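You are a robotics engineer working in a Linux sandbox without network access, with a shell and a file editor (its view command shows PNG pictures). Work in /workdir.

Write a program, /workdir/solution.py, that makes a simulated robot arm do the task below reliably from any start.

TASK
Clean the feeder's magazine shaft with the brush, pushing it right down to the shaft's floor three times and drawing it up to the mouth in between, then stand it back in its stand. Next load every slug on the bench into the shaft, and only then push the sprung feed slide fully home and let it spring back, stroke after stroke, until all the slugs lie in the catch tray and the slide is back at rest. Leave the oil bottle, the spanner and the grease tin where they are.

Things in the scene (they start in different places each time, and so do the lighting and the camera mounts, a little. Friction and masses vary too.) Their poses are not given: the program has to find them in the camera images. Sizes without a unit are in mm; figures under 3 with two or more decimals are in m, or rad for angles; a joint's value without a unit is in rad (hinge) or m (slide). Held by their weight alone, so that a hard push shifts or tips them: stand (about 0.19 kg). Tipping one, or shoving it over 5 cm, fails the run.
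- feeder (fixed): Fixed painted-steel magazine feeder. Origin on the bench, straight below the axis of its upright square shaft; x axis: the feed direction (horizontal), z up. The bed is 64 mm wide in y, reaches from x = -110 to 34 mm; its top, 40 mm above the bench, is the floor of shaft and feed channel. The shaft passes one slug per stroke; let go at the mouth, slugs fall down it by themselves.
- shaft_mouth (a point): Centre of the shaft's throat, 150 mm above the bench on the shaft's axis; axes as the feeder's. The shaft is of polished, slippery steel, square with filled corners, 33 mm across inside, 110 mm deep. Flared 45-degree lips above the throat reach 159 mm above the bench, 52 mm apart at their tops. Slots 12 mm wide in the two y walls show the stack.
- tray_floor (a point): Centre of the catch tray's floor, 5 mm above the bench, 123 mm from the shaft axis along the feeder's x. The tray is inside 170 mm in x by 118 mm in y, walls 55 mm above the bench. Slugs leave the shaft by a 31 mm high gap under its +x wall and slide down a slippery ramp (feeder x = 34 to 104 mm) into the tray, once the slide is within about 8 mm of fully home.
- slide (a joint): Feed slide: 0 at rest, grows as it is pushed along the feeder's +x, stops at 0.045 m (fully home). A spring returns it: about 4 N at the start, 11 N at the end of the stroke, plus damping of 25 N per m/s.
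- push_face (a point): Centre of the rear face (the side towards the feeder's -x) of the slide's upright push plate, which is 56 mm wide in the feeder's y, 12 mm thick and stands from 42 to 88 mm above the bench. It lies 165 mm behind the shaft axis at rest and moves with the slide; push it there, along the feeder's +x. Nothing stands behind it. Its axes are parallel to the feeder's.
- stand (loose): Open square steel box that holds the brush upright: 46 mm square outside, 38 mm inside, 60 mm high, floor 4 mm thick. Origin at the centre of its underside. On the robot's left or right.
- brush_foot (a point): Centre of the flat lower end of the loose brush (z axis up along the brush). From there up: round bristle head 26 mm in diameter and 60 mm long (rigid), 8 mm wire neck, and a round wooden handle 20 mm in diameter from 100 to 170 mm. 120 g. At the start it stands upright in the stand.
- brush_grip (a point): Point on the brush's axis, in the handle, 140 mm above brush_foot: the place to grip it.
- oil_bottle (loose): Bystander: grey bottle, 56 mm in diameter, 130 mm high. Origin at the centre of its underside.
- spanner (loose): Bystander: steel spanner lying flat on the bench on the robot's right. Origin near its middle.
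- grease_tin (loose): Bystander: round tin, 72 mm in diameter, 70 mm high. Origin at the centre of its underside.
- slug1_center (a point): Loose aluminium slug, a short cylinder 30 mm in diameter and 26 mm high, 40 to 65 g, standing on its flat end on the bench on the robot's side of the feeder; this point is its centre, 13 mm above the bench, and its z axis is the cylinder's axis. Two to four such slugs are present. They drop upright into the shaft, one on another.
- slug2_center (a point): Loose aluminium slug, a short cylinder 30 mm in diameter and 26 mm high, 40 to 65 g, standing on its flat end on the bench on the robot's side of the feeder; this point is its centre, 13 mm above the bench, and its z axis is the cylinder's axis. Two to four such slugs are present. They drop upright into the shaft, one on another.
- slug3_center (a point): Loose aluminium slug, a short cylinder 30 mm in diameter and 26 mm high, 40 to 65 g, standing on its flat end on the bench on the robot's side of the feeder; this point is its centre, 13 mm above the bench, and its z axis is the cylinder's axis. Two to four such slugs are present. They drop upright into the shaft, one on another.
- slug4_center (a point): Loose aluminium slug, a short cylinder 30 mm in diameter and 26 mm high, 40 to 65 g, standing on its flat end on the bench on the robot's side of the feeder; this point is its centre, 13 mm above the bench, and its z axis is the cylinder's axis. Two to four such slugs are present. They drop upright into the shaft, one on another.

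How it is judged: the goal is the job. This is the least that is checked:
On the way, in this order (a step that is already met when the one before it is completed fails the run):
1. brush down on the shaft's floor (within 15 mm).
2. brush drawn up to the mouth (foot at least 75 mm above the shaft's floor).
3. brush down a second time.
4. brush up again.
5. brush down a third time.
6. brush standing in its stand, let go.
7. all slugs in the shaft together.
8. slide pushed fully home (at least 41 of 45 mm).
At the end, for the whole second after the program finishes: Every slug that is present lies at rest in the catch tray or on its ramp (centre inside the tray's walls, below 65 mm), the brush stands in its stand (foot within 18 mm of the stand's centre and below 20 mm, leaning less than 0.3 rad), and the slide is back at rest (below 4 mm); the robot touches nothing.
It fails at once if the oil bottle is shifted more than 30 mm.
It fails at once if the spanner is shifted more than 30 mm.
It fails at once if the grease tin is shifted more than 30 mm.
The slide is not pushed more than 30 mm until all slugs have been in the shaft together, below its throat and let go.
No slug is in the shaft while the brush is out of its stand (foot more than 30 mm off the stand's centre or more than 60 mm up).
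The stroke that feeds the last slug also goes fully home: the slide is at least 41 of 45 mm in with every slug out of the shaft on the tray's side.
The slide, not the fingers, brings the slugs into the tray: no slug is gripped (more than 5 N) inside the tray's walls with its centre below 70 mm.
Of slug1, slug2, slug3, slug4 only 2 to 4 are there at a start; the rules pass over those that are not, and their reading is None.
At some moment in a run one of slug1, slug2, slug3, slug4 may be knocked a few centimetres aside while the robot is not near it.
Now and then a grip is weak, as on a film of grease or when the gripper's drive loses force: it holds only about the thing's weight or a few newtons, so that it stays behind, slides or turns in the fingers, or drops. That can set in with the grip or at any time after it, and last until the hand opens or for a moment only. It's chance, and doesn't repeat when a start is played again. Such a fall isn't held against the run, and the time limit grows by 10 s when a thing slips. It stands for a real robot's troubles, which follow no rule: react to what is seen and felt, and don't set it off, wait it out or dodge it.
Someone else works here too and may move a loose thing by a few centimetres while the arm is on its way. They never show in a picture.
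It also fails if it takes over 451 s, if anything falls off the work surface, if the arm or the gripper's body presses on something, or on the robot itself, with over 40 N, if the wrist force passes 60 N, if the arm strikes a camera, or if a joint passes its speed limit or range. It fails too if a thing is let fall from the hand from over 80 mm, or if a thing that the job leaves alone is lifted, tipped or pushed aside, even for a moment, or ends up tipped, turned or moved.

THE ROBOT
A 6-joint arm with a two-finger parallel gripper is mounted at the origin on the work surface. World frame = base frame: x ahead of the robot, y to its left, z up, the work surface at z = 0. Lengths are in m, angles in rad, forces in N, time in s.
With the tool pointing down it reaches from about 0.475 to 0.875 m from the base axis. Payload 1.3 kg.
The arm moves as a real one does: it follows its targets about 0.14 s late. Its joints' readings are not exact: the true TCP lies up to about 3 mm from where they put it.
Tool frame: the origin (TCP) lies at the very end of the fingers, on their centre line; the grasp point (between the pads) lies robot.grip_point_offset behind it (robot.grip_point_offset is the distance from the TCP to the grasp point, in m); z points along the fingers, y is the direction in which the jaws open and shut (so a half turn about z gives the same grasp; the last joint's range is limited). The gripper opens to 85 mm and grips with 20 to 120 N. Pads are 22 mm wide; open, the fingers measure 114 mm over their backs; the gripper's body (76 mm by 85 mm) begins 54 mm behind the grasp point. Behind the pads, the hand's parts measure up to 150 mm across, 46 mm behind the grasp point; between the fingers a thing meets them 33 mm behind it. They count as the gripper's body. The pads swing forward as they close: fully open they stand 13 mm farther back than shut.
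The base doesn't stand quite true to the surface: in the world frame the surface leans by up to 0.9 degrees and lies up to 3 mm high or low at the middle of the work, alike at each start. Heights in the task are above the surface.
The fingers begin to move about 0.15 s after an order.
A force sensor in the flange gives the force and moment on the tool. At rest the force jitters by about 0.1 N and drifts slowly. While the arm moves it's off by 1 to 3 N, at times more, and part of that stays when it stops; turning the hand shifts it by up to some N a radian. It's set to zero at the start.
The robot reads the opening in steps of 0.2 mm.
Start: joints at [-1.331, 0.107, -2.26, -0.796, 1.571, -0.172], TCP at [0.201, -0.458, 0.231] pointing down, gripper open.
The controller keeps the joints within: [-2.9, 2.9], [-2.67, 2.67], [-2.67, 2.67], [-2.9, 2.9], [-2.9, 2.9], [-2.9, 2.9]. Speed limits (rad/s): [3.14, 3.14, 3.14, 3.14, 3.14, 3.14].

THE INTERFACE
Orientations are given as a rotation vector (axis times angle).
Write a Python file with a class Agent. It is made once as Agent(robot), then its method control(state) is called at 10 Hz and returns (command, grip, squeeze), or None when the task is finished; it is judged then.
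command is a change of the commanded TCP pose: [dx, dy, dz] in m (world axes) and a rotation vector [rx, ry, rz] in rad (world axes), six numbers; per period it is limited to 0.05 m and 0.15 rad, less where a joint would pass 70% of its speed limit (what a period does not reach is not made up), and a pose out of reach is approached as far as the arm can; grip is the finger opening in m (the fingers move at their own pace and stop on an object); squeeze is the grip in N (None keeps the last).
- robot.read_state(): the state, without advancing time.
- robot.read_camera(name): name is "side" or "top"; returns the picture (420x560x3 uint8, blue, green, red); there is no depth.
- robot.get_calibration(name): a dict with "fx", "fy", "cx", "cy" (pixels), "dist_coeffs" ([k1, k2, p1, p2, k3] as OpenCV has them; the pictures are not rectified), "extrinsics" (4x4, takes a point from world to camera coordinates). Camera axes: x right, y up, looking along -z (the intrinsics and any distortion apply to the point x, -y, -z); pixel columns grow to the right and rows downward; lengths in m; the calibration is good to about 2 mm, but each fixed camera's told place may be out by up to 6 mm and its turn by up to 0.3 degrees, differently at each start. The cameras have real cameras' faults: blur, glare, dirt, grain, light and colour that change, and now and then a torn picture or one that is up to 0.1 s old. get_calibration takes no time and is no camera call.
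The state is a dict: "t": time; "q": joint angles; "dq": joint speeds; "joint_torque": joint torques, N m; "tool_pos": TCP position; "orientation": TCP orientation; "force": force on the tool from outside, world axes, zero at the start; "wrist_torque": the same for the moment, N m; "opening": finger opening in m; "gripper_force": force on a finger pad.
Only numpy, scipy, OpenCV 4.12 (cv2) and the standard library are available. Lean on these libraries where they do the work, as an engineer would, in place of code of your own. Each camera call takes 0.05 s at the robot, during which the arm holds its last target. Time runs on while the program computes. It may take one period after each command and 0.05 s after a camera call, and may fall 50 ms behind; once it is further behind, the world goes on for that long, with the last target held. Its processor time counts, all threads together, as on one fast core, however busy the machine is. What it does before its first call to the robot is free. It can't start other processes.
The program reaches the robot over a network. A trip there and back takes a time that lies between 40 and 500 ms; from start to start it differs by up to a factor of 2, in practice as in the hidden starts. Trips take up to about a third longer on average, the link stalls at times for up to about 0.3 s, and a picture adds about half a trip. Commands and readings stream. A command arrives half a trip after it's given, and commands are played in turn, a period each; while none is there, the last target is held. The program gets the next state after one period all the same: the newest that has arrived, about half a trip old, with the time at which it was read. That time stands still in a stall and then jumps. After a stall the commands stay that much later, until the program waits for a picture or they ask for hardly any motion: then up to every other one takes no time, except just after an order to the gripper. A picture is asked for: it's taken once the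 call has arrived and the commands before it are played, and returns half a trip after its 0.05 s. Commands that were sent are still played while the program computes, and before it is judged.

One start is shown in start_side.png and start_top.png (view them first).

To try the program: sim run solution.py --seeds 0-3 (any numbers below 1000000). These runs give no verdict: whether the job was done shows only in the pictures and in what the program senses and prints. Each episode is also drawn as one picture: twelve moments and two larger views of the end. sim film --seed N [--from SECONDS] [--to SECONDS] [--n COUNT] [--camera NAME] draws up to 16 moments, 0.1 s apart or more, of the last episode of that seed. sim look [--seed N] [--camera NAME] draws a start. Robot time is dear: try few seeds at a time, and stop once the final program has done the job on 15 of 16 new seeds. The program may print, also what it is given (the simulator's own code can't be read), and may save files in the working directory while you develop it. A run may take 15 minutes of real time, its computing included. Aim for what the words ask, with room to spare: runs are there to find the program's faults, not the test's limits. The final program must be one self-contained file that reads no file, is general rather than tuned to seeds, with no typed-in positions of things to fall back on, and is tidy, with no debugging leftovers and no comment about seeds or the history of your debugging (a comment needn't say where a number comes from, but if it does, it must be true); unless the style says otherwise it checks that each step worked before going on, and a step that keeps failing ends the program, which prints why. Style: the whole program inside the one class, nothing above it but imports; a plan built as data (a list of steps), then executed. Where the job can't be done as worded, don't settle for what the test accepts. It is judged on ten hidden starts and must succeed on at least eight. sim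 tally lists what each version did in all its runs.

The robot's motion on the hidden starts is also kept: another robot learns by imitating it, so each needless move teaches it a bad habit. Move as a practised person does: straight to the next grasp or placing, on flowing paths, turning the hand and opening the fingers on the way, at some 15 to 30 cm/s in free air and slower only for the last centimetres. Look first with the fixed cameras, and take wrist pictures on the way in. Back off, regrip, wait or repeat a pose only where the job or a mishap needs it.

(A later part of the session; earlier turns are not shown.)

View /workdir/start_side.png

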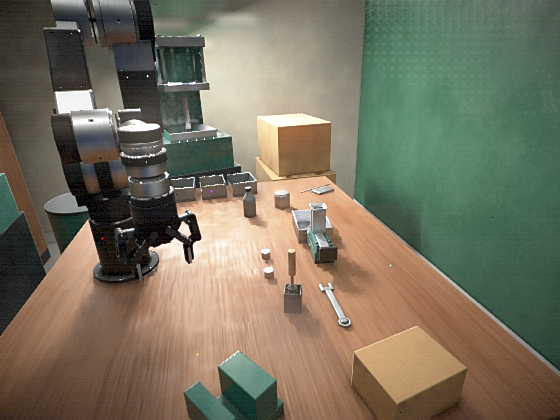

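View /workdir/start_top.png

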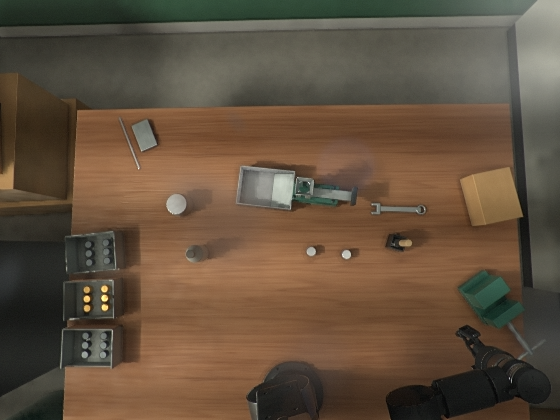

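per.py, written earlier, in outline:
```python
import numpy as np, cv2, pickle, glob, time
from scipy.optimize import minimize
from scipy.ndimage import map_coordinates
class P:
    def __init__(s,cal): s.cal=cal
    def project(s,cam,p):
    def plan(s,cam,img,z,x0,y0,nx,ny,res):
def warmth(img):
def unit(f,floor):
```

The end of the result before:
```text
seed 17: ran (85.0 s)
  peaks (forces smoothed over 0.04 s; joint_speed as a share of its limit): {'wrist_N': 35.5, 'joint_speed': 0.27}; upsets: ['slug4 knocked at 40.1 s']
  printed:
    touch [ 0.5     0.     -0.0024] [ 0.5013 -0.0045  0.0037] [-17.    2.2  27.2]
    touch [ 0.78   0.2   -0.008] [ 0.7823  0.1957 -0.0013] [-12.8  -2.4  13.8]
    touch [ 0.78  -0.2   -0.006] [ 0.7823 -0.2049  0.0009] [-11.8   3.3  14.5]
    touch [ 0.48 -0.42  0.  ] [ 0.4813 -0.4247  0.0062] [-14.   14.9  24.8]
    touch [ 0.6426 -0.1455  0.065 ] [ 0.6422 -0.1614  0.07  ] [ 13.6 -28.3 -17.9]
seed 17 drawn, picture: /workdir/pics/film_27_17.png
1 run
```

```bash
cd /workdir; python3 -c "import matplotlib; print(matplotlib.__version__)"; cat > a1.py <<'E'
import pickle,numpy as np,cv2
np.set_printoptions(linewidth=200,suppress=True,precision=1)
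L,pics,cal=pickle.load(open('exp1.pkl','rb'))
T=[i for i,l in enumerate(L) if l['tag']=='touch']
def show(a,b,k=1):
    for i in range(a,b,k):
        l=L[i];print(i,l['tag'],'%.2f'%l['t'],l['cmd']*1e3,l['tool_pos']*1e3,l['force'],l['wrist_torque']*10,round(l['opening']*1e3,1),round(l['gripper_force'],1))
show(0,42)
ends=[i for i in T if i+1 not in T]
print();show(ends[0]-14,ends[0]+12);print();show(ends[-1]-85,ends[-1]+10,2)
o=[np.hstack([cv2.resize(t[100:420,130:450],None,fx=2,fy=2,interpolation=cv2.INTER_CUBIC),cv2.resize(s[60:340,180:400],(503,640),interpolation=cv2.INTER_CUBIC)]) for t,s,_ in pics]
cv2.imwrite('z.png',np.vstack([np.hstack(o[i:i+2]) for i in (0,2,4)]))
E
python3 a1.py
```

View /workdir/z.png

```text
0 wait 0.00 [ 199.4 -453.5  226.9] [ 199.4 -453.5  226.9] [0. 0. 0.] [-0.  0. -0.] 85.5 0.0
1 wait 0.00 [ 199.4 -453.5  226.9] [ 199.4 -453.5  226.9] [0. 0. 0.] [-0.  0. -0.] 85.5 0.0
2 wait 0.07 [ 199.4 -453.5  226.9] [ 199.4 -453.5  226.9] [-0.2  0.1 -0.1] [0.  0.1 0. ] 85.5 0.0
3 wait 0.18 [ 199.4 -453.5  226.9] [ 199.4 -453.5  226.9] [-0.2 -0.2  0.1] [0.1 0.  0.1] 85.5 0.0
4 wait 0.28 [ 199.4 -453.5  226.9] [ 199.4 -453.5  226.9] [ 0.1 -0.1  0.1] [ 0.1  0.  -0. ] 85.5 0.0
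5 move 0.38 [ 200.6 -452.8  227. ] [ 199.4 -453.5  226.9] [ 0.1 -0.1  0. ] [ 0.  -0.1  0.1] 85.0 0.0
6 move 0.47 [ 204.2 -450.9  227.6] [ 199.4 -453.5  226.9] [ 0.1 -0.1  0.1] [0.1 0.1 0. ] 85.0 0.0
7 move 0.57 [ 210.1 -447.7  228.5] [ 199.4 -453.5  226.9] [ 0.4 -0.4  0.2] [-0. -0. -0.] 85.0 0.0
8 move 0.66 [ 218.2 -443.2  229.8] [ 199.4 -453.5  226.9] [ 0.1 -0.1  0.1] [0.  0.  0.1] 85.0 0.0
9 move 0.78 [ 228.4 -437.6  231.3] [ 199.5 -453.5  227. ] [ 0.1 -0.5 -0.3] [0.  0.2 0.1] 85.0 0.0
10 move 0.87 [ 240.5 -431.   233.2] [ 201.  -453.5  227.9] [-0.1 -0.6 -0.4] [0.2 0.2 0.2] 85.0 0.0
11 move 0.97 [ 254.3 -423.5  235.3] [ 205.5 -453.1  230.2] [-0.1 -0.4 -0.7] [-0.1  0.  -0. ] 85.0 0.0
12 move 1.07 [ 269.6 -415.1  237.6] [ 211.9 -451.   232.4] [-0.5  0.   0.7] [-0.   0.3  0. ] 85.0 0.0
13 move 1.18 [ 286.  -406.1  240.2] [ 220.4 -446.9  234.2] [-0.7  0.4 -0.1] [-0.2  0.1 -0.1] 85.0 0.0
14 move 1.27 [ 303.4 -396.6  242.8] [ 230.9 -441.2  235.7] [-0.6 -1.7  0.2] [-0. -0. -0.] 85.0 0.0
15 move 1.38 [ 321.4 -386.8  245.6] [ 243.1 -434.7  237.8] [-2.  -0.7  0.3] [-0.  -0.2 -0.1] 85.0 0.0
16 move 1.48 [ 339.7 -376.8  248.4] [ 257.  -427.2  239.9] [-1.8 -0.8 -0.6] [ 0.1 -0.1 -0.1] 85.0 0.0
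17 move 1.58 [ 358.  -366.7  251.2] [ 273.6 -418.1  242.5] [-0.9 -1.1 -0.3] [ 0.1 -0.3 -0.1] 85.0 0.0
18 move 1.68 [ 376.  -356.9  254. ] [ 288.7 -409.8  244.8] [-0.7 -0.5 -0.1] [ 0.3 -0.3 -0. ] 85.0 0.0
19 move 1.77 [ 393.4 -347.4  256.7] [ 304.5 -401.1  247.3] [-1.7 -0.1 -1.2] [ 0.3 -0.3 -0.1] 85.0 0.0
20 move 1.88 [ 409.9 -338.4  259.2] [ 324.1 -390.6  251.3] [ 0.9 -2.   0.9] [ 0.3 -0.6 -0.2] 85.0 0.0
21 move 1.98 [ 425.1 -330.   261.6] [ 342.3 -380.6  254.1] [-2.  -2.2 -0.4] [ 0.4 -0.4 -0.2] 85.0 0.0
22 move 2.08 [ 438.9 -322.5  263.7] [ 360.4 -370.5  256.8] [-2.3 -2.   0.4] [ 0.3 -0.6 -0.3] 85.0 0.0
23 move 2.17 [ 451.  -315.9  265.5] [ 378.3 -360.7  259.5] [-1.7 -1.2  1.1] [ 0.7 -0.8 -0.3] 85.0 0.0
24 move 2.27 [ 461.2 -310.3  267.1] [ 395.5 -351.1  262.1] [-1.  -0.8 -0. ] [ 0.7 -0.8 -0.4] 85.0 0.0
25 move 2.38 [ 469.3 -305.8  268.4] [ 411.8 -342.1  264.5] [-1.7 -0.4 -0.8] [ 0.6 -0.9 -0.4] 85.0 0.0
26 move 2.48 [ 475.2 -302.6  269.3] [ 426.9 -333.7  266.7] [-2.2 -1.1  0.2] [ 0.9 -0.8 -0.4] 85.0 0.0
27 move 2.58 [ 478.8 -300.7  269.8] [ 440.6 -326.3  268.7] [-0.7 -2.5  1.9] [ 0.9 -0.9 -0.4] 85.0 0.0
28 move 2.67 [ 480. -300.  270.] [ 452.4 -320.   270.2] [-3.5 -0.7  1.2] [ 0.9 -0.8 -0.4] 85.0 0.0
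29 wait 2.77 [ 480. -300.  270.] [ 462.3 -314.7  271.4] [-1.8 -2.2  1.2] [ 0.8 -0.9 -0.5] 85.0 0.0
30 wait 2.88 [ 480. -300.  270.] [ 470.2 -310.4  272.6] [-2.3 -2.1  0.4] [ 1.  -0.9 -0.6] 85.0 0.0
31 wait 2.98 [ 480. -300.  270.] [ 475.8 -307.3  273.4] [-1.9 -1.8  0.2] [ 1.  -1.1 -0.7] 85.0 0.0
32 wait 3.07 [ 480. -300.  270.] [ 479.  -305.6  273.9] [-1.9 -1.7 -0.2] [ 1.2 -1.1 -0.7] 85.0 0.0
33 wait 3.17 [ 480. -300.  270.] [ 480.5 -304.8  274.2] [-2.4 -1.6  0.1] [ 1.1 -0.9 -0.7] 85.0 0.0
34 wait 3.27 [ 480. -300.  270.] [ 480.8 -304.7  274.3] [-2.3 -2.1 -0.3] [ 1.  -0.8 -0.6] 85.0 0.0
35 wait 3.38 [ 480. -300.  270.] [ 480.9 -304.7  274.4] [-2.5 -2.  -0.2] [ 0.9 -0.8 -0.6] 85.0 0.0
36 move 3.48 [ 480.  -300.   263.3] [ 481.  -304.7  274.4] [-2.2 -1.9 -0.1] [ 1.  -0.8 -0.7] 85.0 0.0
37 move 4.43 [ 480.  -300.   245.8] [ 481.2 -304.4  274.4] [-2.4 -2.4  0.2] [ 1.  -0.6 -0.5] 85.0 0.0
38 move 4.53 [ 480.  -300.   224.2] [ 481.2 -304.4  274.4] [-2.3 -2.5  0.2] [ 1.  -0.7 -0.6] 85.0 0.0
39 move 4.63 [ 480.  -300.   206.7] [ 481.2 -304.5  274.4] [-2.4 -2.3  0.3] [ 0.9 -0.7 -0.6] 85.0 0.0
40 move 4.73 [ 480. -300.  200.] [ 481.9 -304.9  273.6] [-1.8 -2.   0.8] [ 1.  -0.9 -0.6] 85.0 0.0
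41 wait 4.83 [ 480. -300.  200.] [ 482.7 -305.6  267.9] [-1.9 -2.8  2.2] [ 0.7 -0.7 -0.4] 85.0 0.0

169 touch 20.21 [500.    0.    3.2] [501.2  -4.5   9.6] [-2.5 -1.8  0.8] [ 0.9 -0.8 -0.7] 0.0 0.0
170 touch 20.32 [500.    0.    2.8] [501.2  -4.5   9.2] [-2.5 -2.1  0.3] [ 0.8 -0.8 -0.6] 0.0 0.0
171 touch 20.40 [500.    0.    2.4] [501.2  -4.5   8.8] [-2.3 -2.   0.5] [ 0.7 -0.8 -0.8] 0.0 0.0
172 touch 20.51 [500.   0.   2.] [501.2  -4.5   8.4] [-2.6 -1.8  0.1] [ 0.8 -0.7 -0.6] 0.0 0.0
173 touch 20.61 [500.    0.    1.6] [501.2  -4.5   8. ] [-2.2 -1.9  0.6] [ 0.6 -0.6 -0.6] 0.0 0.0
174 touch 20.70 [500.    0.    1.2] [501.2  -4.5   7.6] [-2.5 -1.5  0.4] [ 0.6 -0.8 -0.6] 0.0 0.0
175 touch 20.82 [500.    0.    0.8] [501.2  -4.5   7.2] [-2.2 -1.6  0.6] [ 0.6 -0.6 -0.6] 0.0 0.0
176 touch 20.91 [500.    0.    0.4] [501.2  -4.5   6.8] [-2.  -1.7  0.8] [ 0.6 -0.6 -0.6] 0.0 0.0
177 touch 21.02 [500.   0.   0.] [501.2  -4.5   6.4] [-2.3 -1.6  0.7] [ 0.6 -0.7 -0.5] 0.0 0.0
178 touch 21.11 [500.    0.   -0.4] [501.2  -4.5   6. ] [-1.9 -1.9  0.6] [ 0.6 -0.6 -0.5] 0.0 0.0
179 touch 21.21 [500.    0.   -0.8] [501.2  -4.5   5.6] [-2.  -1.8  0.8] [ 0.6 -0.5 -0.5] 0.0 0.0
180 touch 21.31 [500.    0.   -1.2] [501.2  -4.4   5.2] [-2.  -2.1  0.6] [ 0.6 -0.6 -0.6] 0.0 0.0
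181 touch 21.41 [500.    0.   -1.6] [501.2  -4.4   4.8] [-1.9 -2.1  0.7] [ 0.7 -0.5 -0.4] 0.0 0.0
182 touch 21.51 [500.   0.  -2.] [501.2  -4.4   4.4] [-1.7 -1.8  0.4] [ 0.8 -0.6 -0.4] 0.0 0.0
183 touch 21.61 [500.    0.   -2.4] [501.2  -4.4   4. ] [-2.  -2.3  0.6] [ 0.8 -0.7 -0.4] 0.0 0.0
184 wait 21.71 [500.    0.   -2.4] [501.2  -4.4   3.9] [-5.7 -1.5  6.4] [ 1.6  7.2 -0.5] 0.0 3.0
185 wait 21.81 [500.    0.   -2.4] [501.3  -4.4   3.8] [-9.4 -1.  12. ] [ 2.6 15.1 -0.7] 0.0 5.8
186 wait 21.91 [500.    0.   -2.4] [501.3  -4.5   3.8] [-13.1  -0.5  17.6] [ 3.7 22.4 -0.6] 0.0 8.5
187 wait 22.01 [500.    0.   -2.4] [501.3  -4.5   3.7] [-16.8  -0.3  23.3] [ 4.7 30.  -0.7] 0.0 11.3
188 wait 22.11 [500.    0.   -2.4] [501.3  -4.5   3.7] [-18.7   0.2  26.9] [ 5.3 34.8 -0.7] 0.0 13.1
189 wait 22.21 [500.    0.   -2.4] [501.3  -4.5   3.7] [-19.5   0.6  27.3] [ 5.3 35.7 -0.7] 0.0 13.3
190 wait 22.31 [500.    0.   -2.4] [501.3  -4.5   3.7] [-19.3   0.4  27.3] [ 5.2 35.6 -0.8] 0.0 13.3
191 wait 22.41 [500.    0.   -2.4] [501.3  -4.5   3.7] [-19.2   0.1  27.5] [ 5.2 35.6 -0.7] 0.0 13.3
192 wait 22.51 [500.    0.   -2.4] [501.3  -4.5   3.7] [-19.3   0.4  27.2] [ 5.3 35.6 -0.7] 0.0 13.3
193 wait 22.61 [500.    0.   -2.4] [501.3  -4.5   3.7] [-19.    0.6  27.1] [ 5.2 35.6 -0.7] 0.0 13.3
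194 move 22.71 [500.    0.   -0.5] [501.3  -4.5   3.7] [-19.5   0.3  27.3] [ 5.2 35.6 -0.7] 0.0 13.3

661 touch 70.28 [ 639.1 -213.5   65. ] [ 640.1 -221.9   69.4] [-0.6 -5.6  0.2] [ 2.2 -0.4 -2.2] 0.0 0.0
663 touch 70.47 [ 639.2 -211.9   65. ] [ 640.1 -220.2   69.4] [-0.4 -6.   0.4] [ 2.1 -0.2 -2. ] 0.0 0.0
665 touch 70.67 [ 639.2 -210.3   65. ] [ 640.2 -218.7   69.4] [-0.5 -5.2  0.4] [ 2.1 -0.1 -2.1] 0.0 0.0
667 touch 70.88 [ 639.3 -208.7   65. ] [ 640.3 -217.    69.4] [ 0.1 -5.4  0.4] [ 2.1 -0.  -2. ] 0.0 0.0
669 touch 71.08 [ 639.4 -207.1   65. ] [ 640.4 -215.5   69.5] [-0.  -5.4 -0. ] [ 2.2  0.1 -2. ] 0.0 0.0
671 touch 71.28 [ 639.5 -205.5   65. ] [ 640.5 -213.9   69.4] [-0.1 -5.4  0.6] [ 2.2 -0.  -2. ] 0.0 0.0
673 touch 71.47 [ 639.6 -203.9   65. ] [ 640.5 -212.3   69.4] [-0.4 -5.6  0.1] [ 2.1  0.  -1.9] 0.0 0.0
675 touch 71.67 [ 639.7 -202.3   65. ] [ 640.6 -210.7   69.4] [-0.3 -5.4 -0.2] [ 2.1 -0.1 -1.9] 0.0 0.0
677 touch 71.87 [ 639.7 -200.7   65. ] [ 640.7 -209.2   69.4] [-0.3 -5.6 -0.2] [ 2.2  0.  -2. ] 0.0 0.0
679 touch 72.08 [ 639.8 -199.1   65. ] [ 640.8 -207.5   69.4] [-0.2 -6.   0.2] [ 2.1 -0.  -2. ] 0.0 0.0
681 touch 72.28 [ 639.9 -197.5   65. ] [ 640.8 -206.6   69.5] [ 0.9 -8.2 -1.3] [-2.5 -2.5 -2.2] 0.0 1.1
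683 touch 72.47 [ 640.  -195.9   65. ] [ 640.7 -205.9   69.6] [  2.1 -10.4  -2.7] [-8.8 -5.2 -2.4] 0.0 2.5
685 touch 72.67 [ 640.1 -194.3   65. ] [ 640.8 -204.3   69.6] [  2.6 -10.8  -2.9] [-9.1 -5.5 -2.4] 0.0 2.6
687 touch 72.88 [ 640.1 -192.7   65. ] [ 640.8 -202.8   69.6] [  2.6 -10.7  -3. ] [-9.7 -5.7 -2.3] 0.0 2.7
689 touch 73.08 [ 640.2 -191.1   65. ] [ 640.9 -201.3   69.6] [  2.5 -11.3  -3.5] [-10.   -6.   -2.3] 0.0 2.8
691 touch 73.28 [ 640.3 -189.5   65. ] [ 641.  -199.8   69.6] [  2.4 -11.4  -3.8] [-10.4  -6.2  -2.5] 0.0 2.9
693 touch 73.47 [ 640.4 -187.9   65. ] [ 641.1 -198.3   69.6] [  3.2 -11.7  -3.7] [-11.   -6.9  -2.4] 0.0 3.0
695 touch 73.67 [ 640.5 -186.3   65. ] [ 641.1 -196.8   69.6] [  3.4 -12.   -4. ] [-11.6  -6.9  -2.4] 0.0 3.1
697 touch 73.88 [ 640.6 -184.7   65. ] [ 641.2 -195.2   69.6] [  3.6 -12.3  -4.1] [-11.9  -7.4  -2.4] 0.0 3.2
699 touch 74.08 [ 640.6 -183.1   65. ] [ 641.3 -193.8   69.6] [  3.6 -12.7  -4.2] [-12.3  -7.8  -2.6] 0.0 3.3
701 touch 74.28 [ 640.7 -181.5   65. ] [ 641.3 -192.2   69.6] [  3.3 -12.4  -4.8] [-12.8  -8.   -2.6] 0.0 3.4
703 touch 74.47 [ 640.8 -179.9   65. ] [ 641.4 -190.7   69.6] [  3.5 -12.8  -5.1] [-13.2  -8.2  -2.5] 0.0 3.5
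705 touch 74.67 [ 640.9 -178.3   65. ] [ 641.4 -189.3   69.6] [  3.5 -13.3  -4.5] [-13.6  -7.4  -2.5] 0.0 3.6
707 touch 74.88 [ 641.  -176.7   65. ] [ 641.5 -187.8   69.6] [  3.6 -13.5  -4.8] [-13.9  -7.7  -2.5] 0.0 3.8
709 touch 75.08 [ 641.  -175.1   65. ] [ 641.5 -186.3   69.6] [  3.5 -13.5  -4.6] [-14.5  -8.   -2.6] 0.0 3.9
711 touch 75.28 [ 641.1 -173.5   65. ] [ 641.6 -184.8   69.6] [  4.4 -13.8  -5.3] [-14.9  -8.4  -2.5] 0.0 4.0
713 touch 75.47 [ 641.2 -171.9   65. ] [ 641.7 -183.3   69.6] [  4.  -13.5  -5.5] [-15.4  -8.5  -2.5] 0.0 4.1
715 touch 75.67 [ 641.3 -170.3   65. ] [ 641.8 -181.8   69.6] [  4.1 -14.1  -5.7] [-15.9  -8.7  -2.5] 0.0 4.2
717 touch 75.88 [ 641.4 -168.7   65. ] [ 641.8 -180.3   69.6] [  4.4 -14.2  -6. ] [-16.3  -9.2  -2.5] 0.0 4.3
719 touch 76.08 [ 641.4 -167.1   65. ] [ 641.9 -178.8   69.6] [  4.5 -14.2  -6. ] [-16.6  -9.3  -2.6] 0.0 4.4
721 touch 76.27 [ 641.5 -165.5   65. ] [ 641.9 -177.3   69.6] [  4.6 -14.8  -6.1] [-17.1  -9.5  -2.6] 0.0 4.5
723 touch 76.47 [ 641.6 -163.9   65. ] [ 642.  -175.9   69.6] [  4.6 -15.5  -5.6] [-17.4  -9.2  -2.7] 0.0 4.6
725 touch 76.67 [ 641.7 -162.3   65. ] [ 642.1 -174.3   69.6] [  4.5 -15.   -6. ] [-17.9  -9.4  -2.6] 0.0 4.7
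727 touch 76.88 [ 641.8 -160.7   65. ] [ 642.1 -172.8   69.6] [  4.8 -15.3  -6.2] [-18.5  -9.7  -2.6] 0.0 4.8
729 touch 77.07 [ 641.9 -159.1   65. ] [ 642.2 -171.4   69.6] [  5.1 -16.   -6.6] [-18.9 -10.2  -2.6] 0.0 4.9
731 touch 77.28 [ 641.9 -157.5   65. ] [ 642.3 -169.8   69.6] [  5.5 -16.2  -6.7] [-19.2 -10.4  -2.8] 0.0 5.0
733 touch 77.47 [ 642.  -155.9   65. ] [ 642.3 -168.3   69.6] [  5.4 -16.5  -7.3] [-19.6 -10.3  -2.7] 0.0 5.1
735 touch 77.67 [ 642.1 -154.3   65. ] [ 642.4 -166.8   69.6] [  5.3 -16.6  -6.6] [-20.  -10.2  -2.7] 0.0 5.2
737 touch 77.87 [ 642.2 -152.7   65. ] [ 642.4 -165.4   69.6] [  5.3 -16.5  -7.1] [-20.5 -10.4  -2.6] 0.0 5.3
739 touch 78.08 [ 642.3 -151.1   65. ] [ 642.5 -163.9   69.6] [  5.5 -17.   -7.1] [-21.1 -11.   -2.7] 0.0 5.4
741 touch 78.27 [ 642.3 -149.5   65. ] [ 642.6 -162.4   69.6] [  5.1 -17.1  -7.3] [-21.5 -11.3  -2.7] 0.0 5.5
743 touch 78.47 [ 642.4 -147.9   65. ] [ 642.6 -161.5   69.7] [  5.5 -18.8  -7.7] [-24.7 -11.6  -2.8] 0.0 6.4
745 touch 78.67 [ 642.5 -146.3   65. ] [ 642.5 -161.4   69.8] [  7.3 -22.7 -10.6] [-31.9 -15.7  -2.9] 0.0 8.2
747 wait 78.87 [ 642.6 -145.5   65. ] [ 642.4 -161.4   69.8] [ 10.5 -26.3 -13.3] [-39.2 -21.3  -3. ] 0.0 10.0
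749 wait 79.07 [ 642.6 -145.5   65. ] [ 642.3 -161.4   69.9] [ 13.5 -30.2 -16.5] [-46.7 -26.9  -3.1] 0.0 11.8
751 wait 79.28 [ 642.6 -145.5   65. ] [ 642.2 -161.4   70. ] [ 13.7 -32.8 -17.5] [-51.9 -27.5  -2.9] 0.0 13.2
753 wait 79.47 [ 642.6 -145.5   65. ] [ 642.2 -161.4   70. ] [ 13.6 -32.9 -17.5] [-52.  -27.5  -2.9] 0.0 13.2
755 wait 79.67 [ 642.6 -145.5   65. ] [ 642.2 -161.4   70. ] [ 13.7 -33.1 -17.5] [-52.  -27.5  -3. ] 0.0 13.2
Traceback (most recent call last):
  File "<string>", line 1, in <module>
    import matplotlib; print(matplotlib.__version__)
    ^^^^^^^^^^^^^^^^^
ModuleNotFoundError: No module named 'matplotlib'
```

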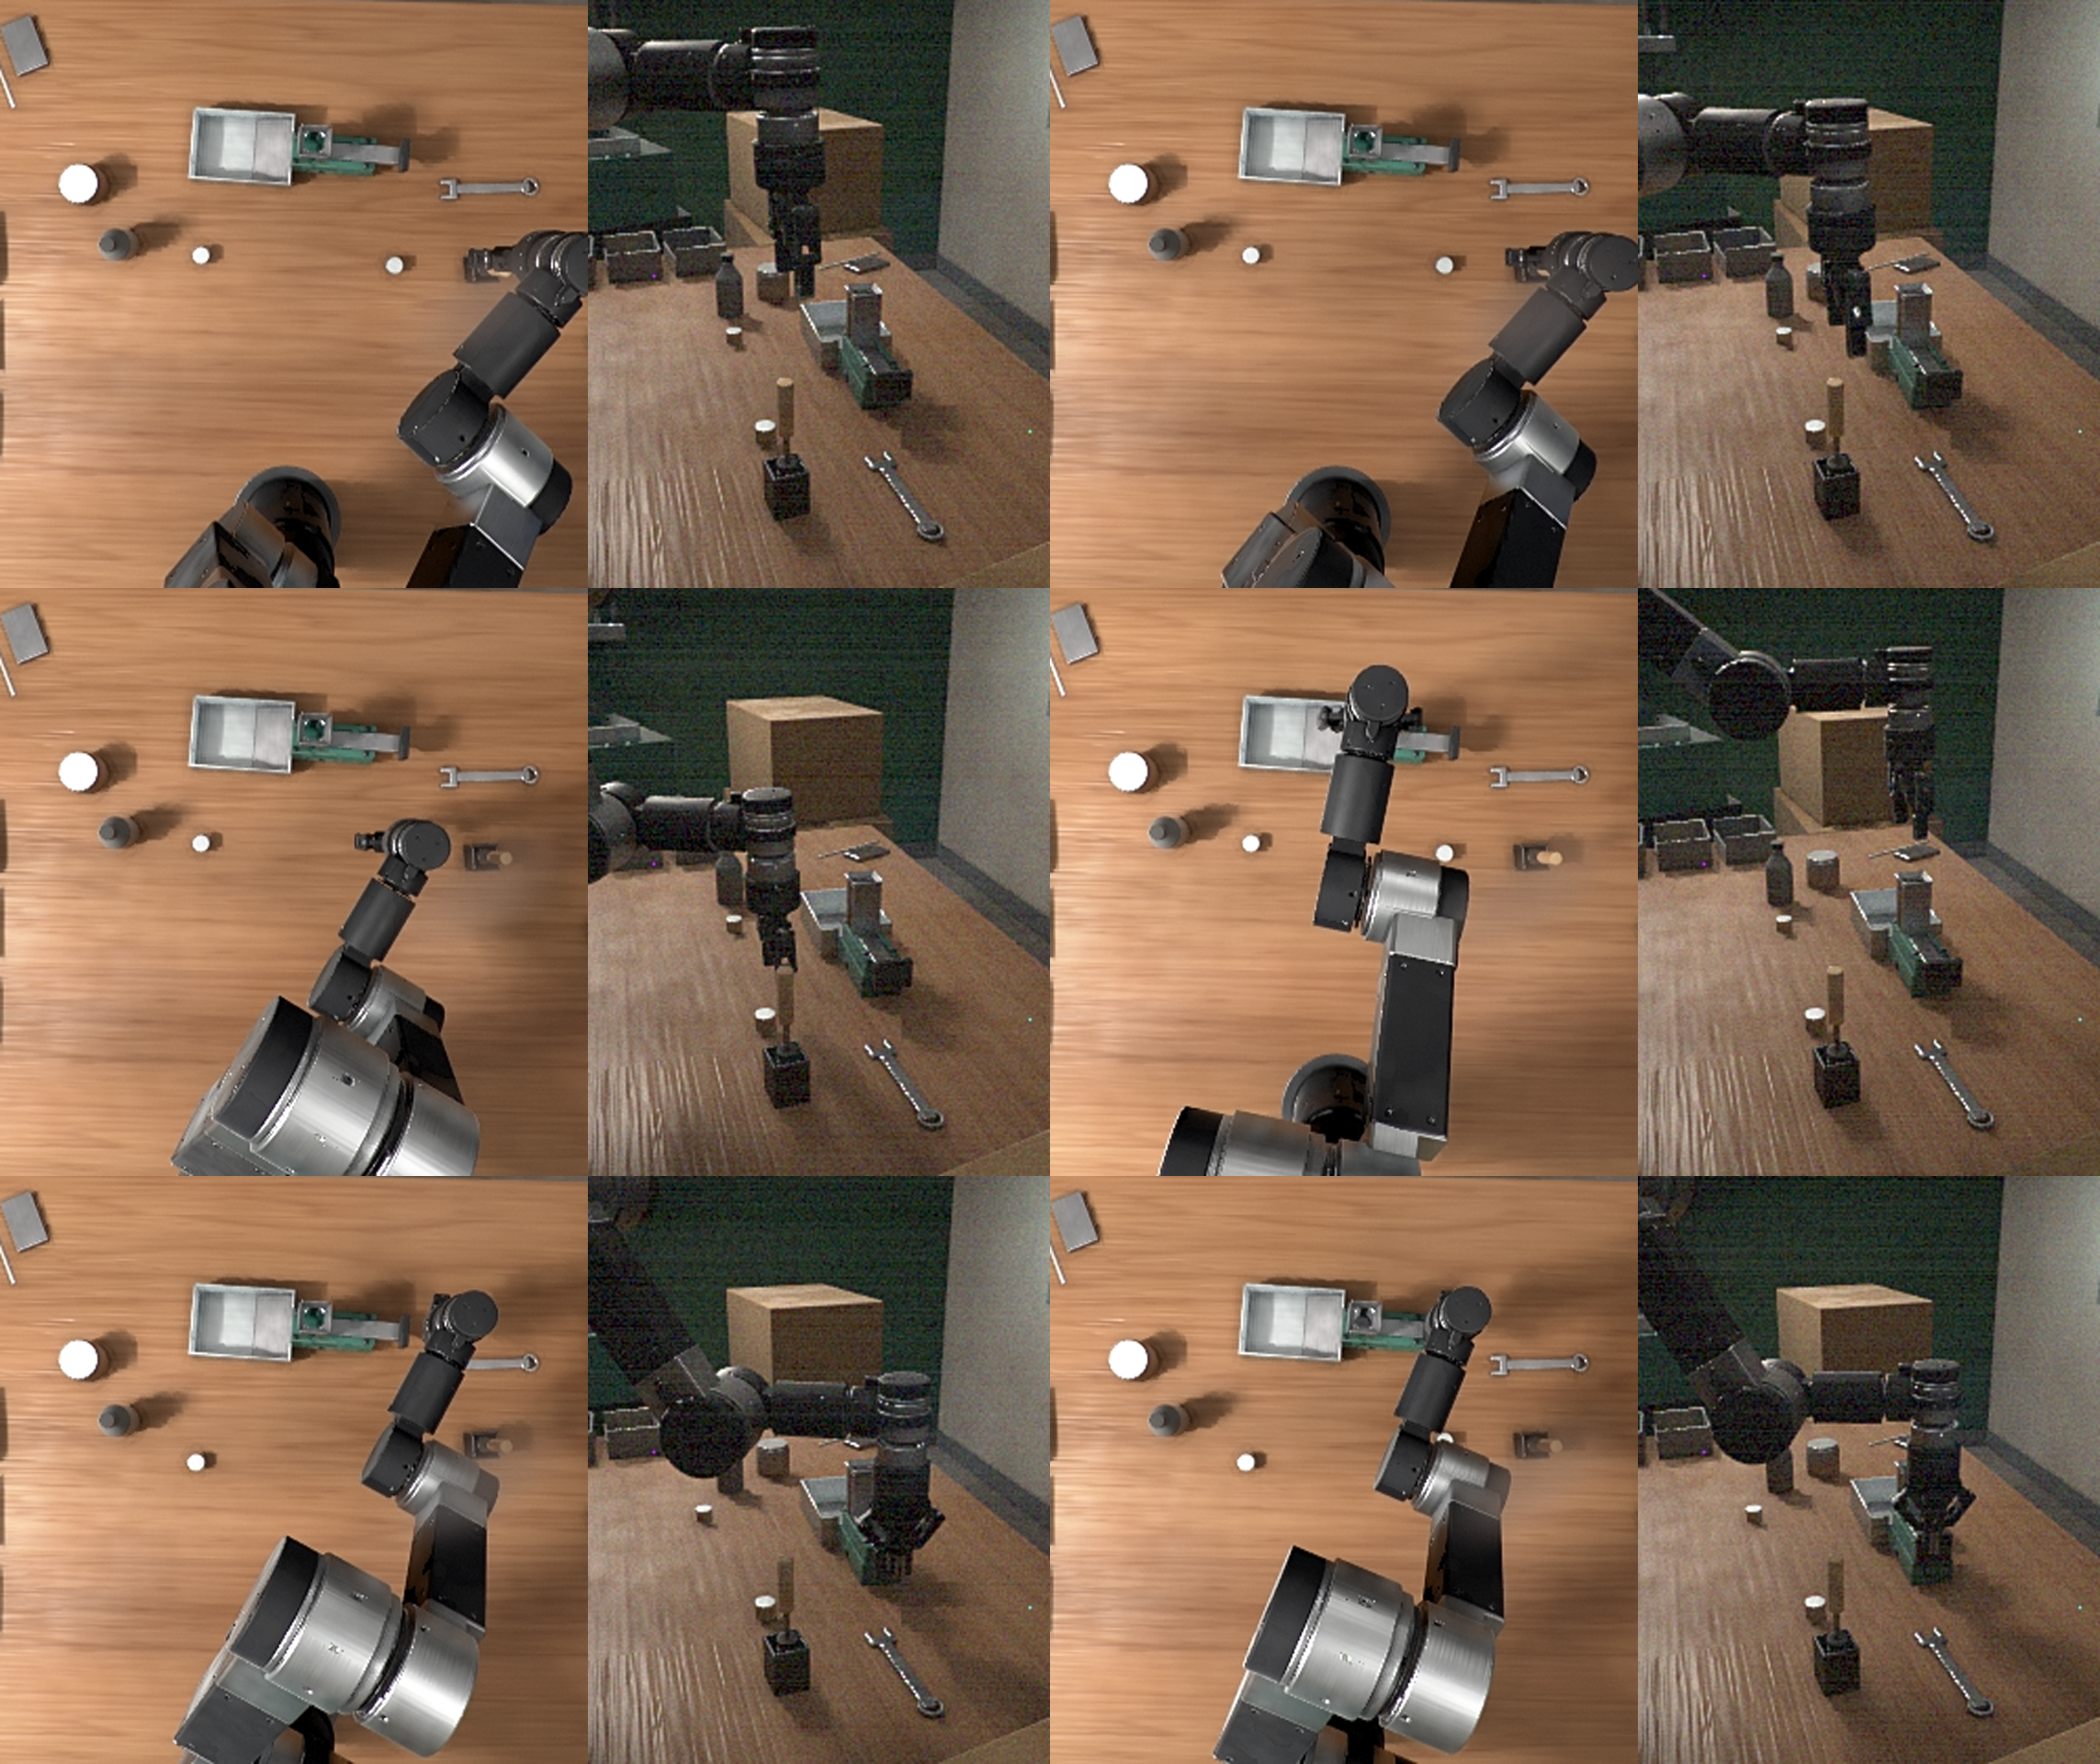

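```bash
cd /workdir; cat > a2.py <<'E'
from per import *
from scipy.spatial.transform import Rotation as Ro
L,pics,cal=pickle.load(open('exp1.pkl','rb'));p=P(cal)
print(np.array([pickle.load(open(f,'rb'))['st']['tool_pos'] for f in sorted(glob.glob('data/s*'))[:6]]))
o=[]
for t,s,st in pics:
    R=Ro.from_rotvec(st['orientation']).as_matrix();print(st['tool_pos'].round(4),R[:,2].round(4),st['q'].round(2))
    c=p.project('top',st['tool_pos']-.32*R[:,2]).round().astype(int)
    k=8;im=cv2.resize((255*(t[c[1]-35:c[1]+45,c[0]-40:c[0]+40]/255)**.7).astype('u1'),None,fx=k,fy=k,interpolation=cv2.INTER_CUBIC)
    for h in (.28,.30,.32,.34,.36):
        u=(p.project('top',st['tool_pos']-h*R[:,2])-c+[40.5,35.5])*k;cv2.circle(im,tuple(u.astype(int)),3,(0,0,255),-1)
    o.append(im)
cv2.imwrite('z.png',np.vstack([np.hstack(o[:3]),np.hstack(o[3:])]))
import per
def warmth(img):
    f=cv2.GaussianBlur(img.astype('f4'),(0,0),0.7);s=f[...,2]+f[...,0]
    return (f[...,2]-f[...,0])/(np.minimum(s,2*(510-s))+20)
per.warmth=warmth
for f in sorted(glob.glob('data/s*.pkl')):
    d=pickle.load(open(f,'rb'));print(f,np.round(coarse(P(d['cal']),d['top'][0]),3))
E
python3 a2.py
```

View /workdir/z.png

```text
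[[ 0.19943103 -0.45351536  0.22687461]
 [ 0.19943506 -0.45350784  0.22686581]
 [ 0.19943901 -0.45350658  0.22686657]
 [ 0.19943915 -0.45350289  0.22686312]
 [ 0.19943614 -0.45350512  0.22686367]
 [ 0.19943894 -0.45351006  0.22687305]]
[ 0.4812 -0.3044  0.2744] [ 0.0125 -0.002  -0.9999] [-0.72  0.19 -2.   -0.63  1.58 -0.72]
[ 0.4812 -0.3044  0.2045] [ 0.0126 -0.0021 -0.9999] [-0.72  0.33 -2.09 -0.86  1.58 -0.72]
[ 0.4814 -0.1747  0.0648] [ 0.013  -0.0027 -0.9999] [-0.52  0.68 -2.31 -1.43  1.57 -0.52]
[ 0.6512 -0.0315  0.2244] [ 0.0123 -0.0021 -0.9999] [-0.18  0.47 -1.79 -0.7   1.57 -0.18]
[ 0.6397 -0.2316  0.0696] [ 0.0032  0.0119 -0.9999] [-0.48  0.84 -1.72 -0.99  1.58 -2.  ]
[ 0.6422 -0.1614  0.07  ] [-0.0012 -0.0094 -1.    ] [-0.37  0.82 -1.79 -1.04  1.56 -1.88]
data/s00.pkl [ 0.717  0.654 -0.022  1.396]
data/s01.pkl [0.721 0.638 0.05  1.745]
data/s02.pkl [ 0.679  0.642 -0.022  1.396]
data/s03.pkl [ 0.717  0.634 -0.03   1.606]
data/s04.pkl [0.659 0.654 0.002 1.396]
data/s05.pkl [0.692 0.65  0.03  1.466]
data/s06.pkl [ 0.689  0.646 -0.018  1.536]
data/s07.pkl [0.687 0.65  0.038 1.466]
data/s08.pkl [0.698 0.638 0.042 1.676]
data/s09.pkl [ 0.626  0.662 -0.018  1.676]
data/s10.pkl [ 0.638  0.658 -0.026  1.466]
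data/s11.pkl [ 0.479  0.754 -0.122  4.747]
data/s12.pkl [0.67  0.638 0.05  1.466]
data/s13.pkl [0.663 0.666 0.042 1.466]
data/s14.pkl [ 0.689  0.654 -0.01   1.745]
data/s15.pkl [0.676 0.65  0.034 1.396]
data/s16.pkl [ 0.669  0.642 -0.01   1.536]
data/s17.pkl [ 0.724  0.65  -0.03   1.536]
data/s18.pkl [0.691 0.642 0.026 1.396]
data/s19.pkl [0.703 0.646 0.046 1.396]
data/s20.pkl [ 0.719  0.638 -0.01   1.606]
data/s21.pkl [0.669 0.658 0.018 1.396]
data/s22.pkl [ 0.683  0.638 -0.034  1.606]
data/s23.pkl [0.628 0.65  0.014 1.396]
```

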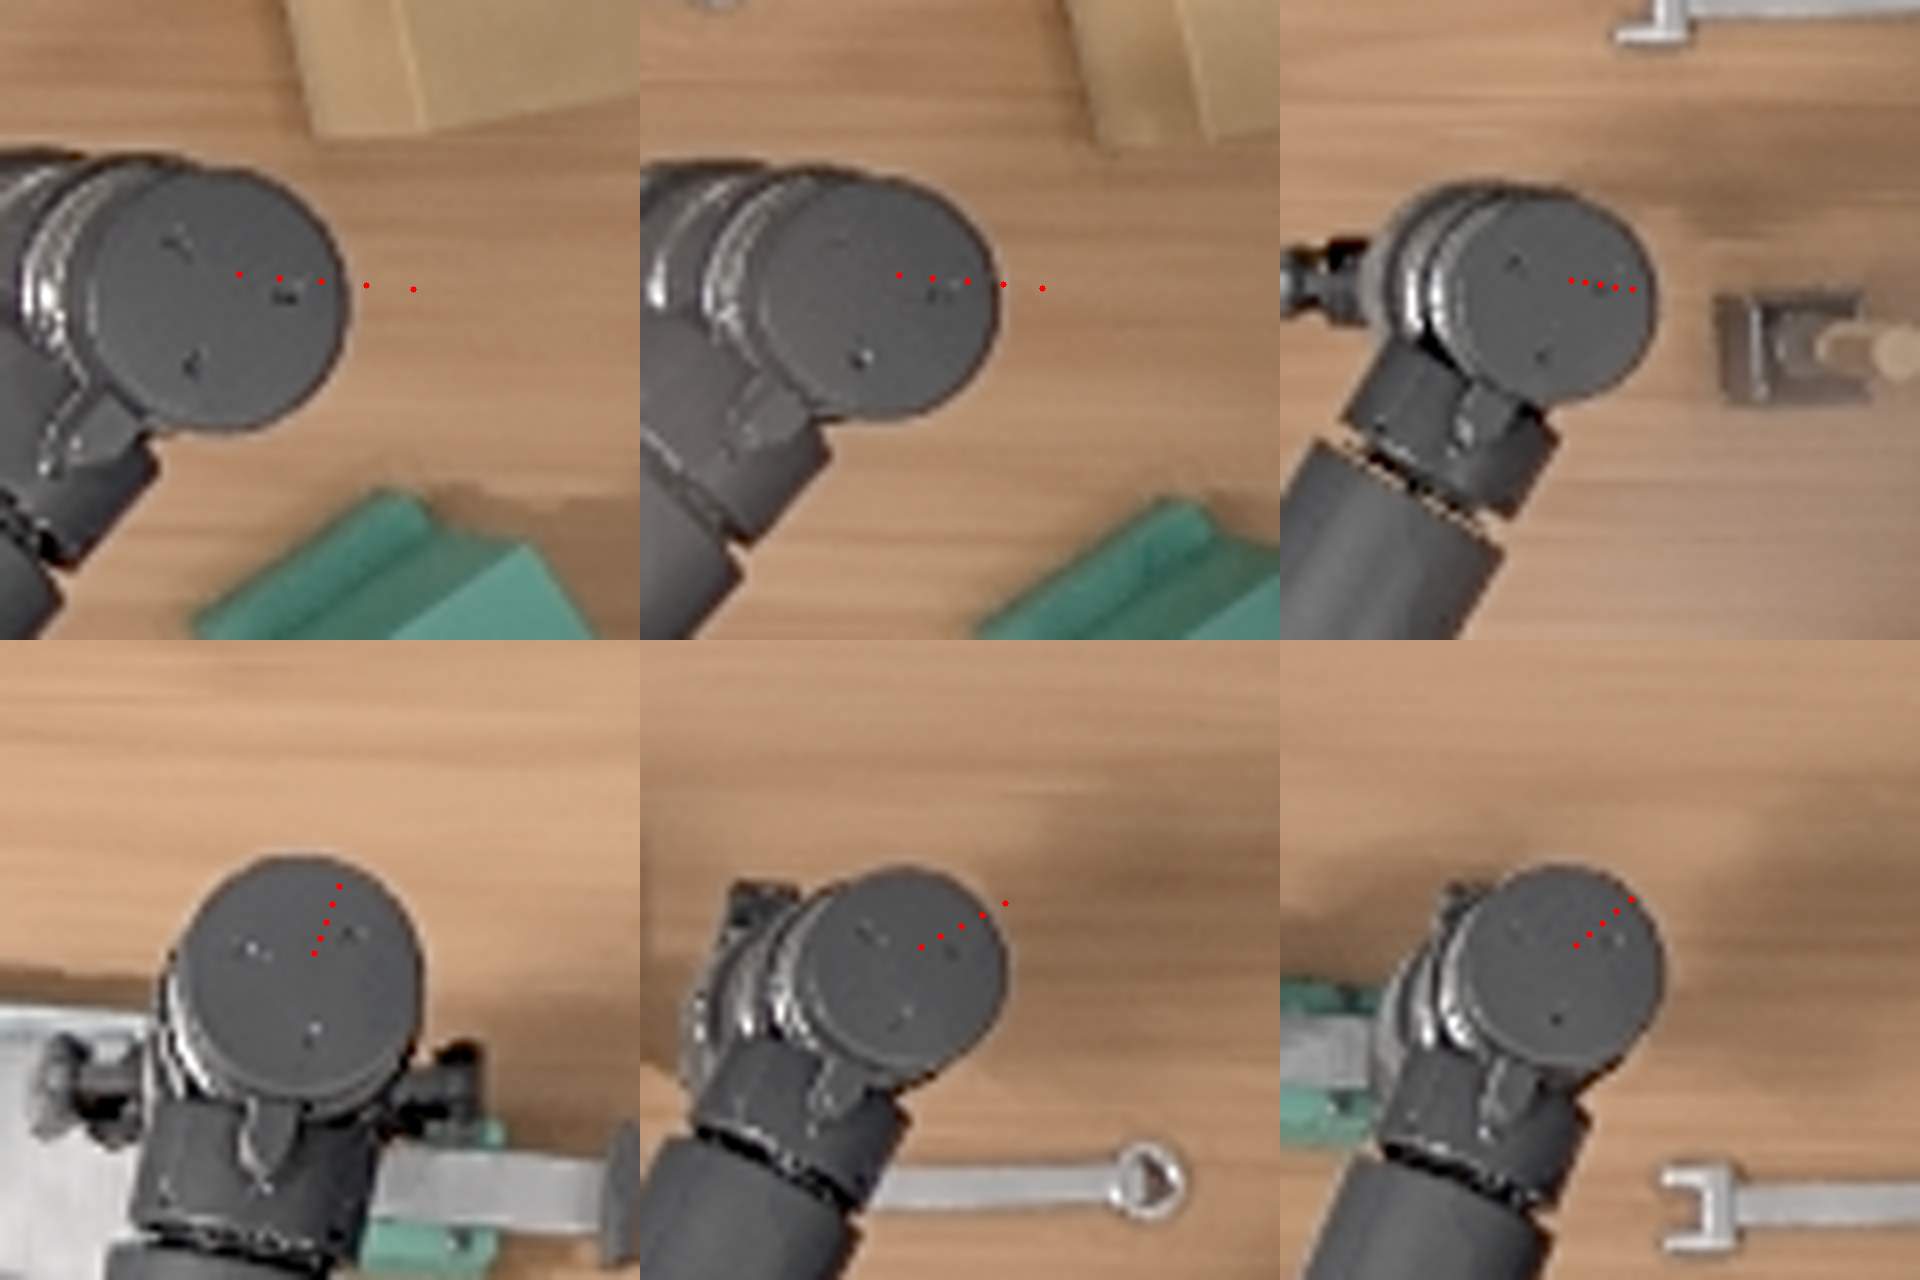

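```bash
cd /workdir; cat > a3.py <<'E'
from per import *
def g(f): return np.dstack([cv2.Sobel(f,-1,0,1),cv2.Sobel(f,-1,1,0)])/8
def unit2(f,floor):
    G=g(f);G-=cv2.GaussianBlur(G,(0,0),3)
    m=(G**2).sum(2)
    return G/np.sqrt(m+cv2.GaussianBlur(m,(0,0),5)+floor**2)[...,None]
import per
per.unit=unit2
def w1(img):
    f=cv2.GaussianBlur(img.astype('f4'),(0,0),0.7);return (f[...,2]-f[...,0])/(f[...,2]+f[...,0]+20)
def w2(img):
    f=cv2.GaussianBlur(img.astype('f4'),(0,0),0.7);s=f[...,2]+f[...,0]
    return (f[...,2]-f[...,0])/(np.minimum(s,2*(510-s))+20)
o=[]
for s in (11,3,23,9):
  d=pickle.load(open(f'data/s{s:02d}.pkl','rb'))
  for w in (w1,w2):
    per.warmth=w;print(s,np.round(coarse(P(d['cal']),d['top'][0]),3))
  im=d['top'][0];B=cv2.GaussianBlur(im[...,0].astype('f4'),(0,0),.6)
  D=B-cv2.GaussianBlur(B,(0,0),2);D/=np.sqrt(cv2.GaussianBlur(D*D,(0,0),4)+.3)
  o.append(np.hstack([cv2.resize((x[140:280,150:420]).clip(0,255).astype('u1'),None,fx=2.4,fy=2.4,interpolation=cv2.INTER_CUBIC) for x in (w1(im)*400+50,w2(im)*200+50,D*50+128)]))
cv2.imwrite('z.png',np.vstack(o))
E
python3 a3.py
```

View /workdir/z.png

```text
11 [ 0.209  0.63  -0.002  1.396]
11 [ 0.244  0.75  -0.01   1.606]
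3 [ 0.537  0.634 -0.03   1.606]
3 [ 0.542  0.634 -0.03   1.606]
23 [0.436 0.65  0.014 1.396]
23 [0.442 0.65  0.01  1.396]
9 [ 0.477  0.662 -0.018  1.676]
9 [ 0.374  0.662 -0.022  1.676]
```

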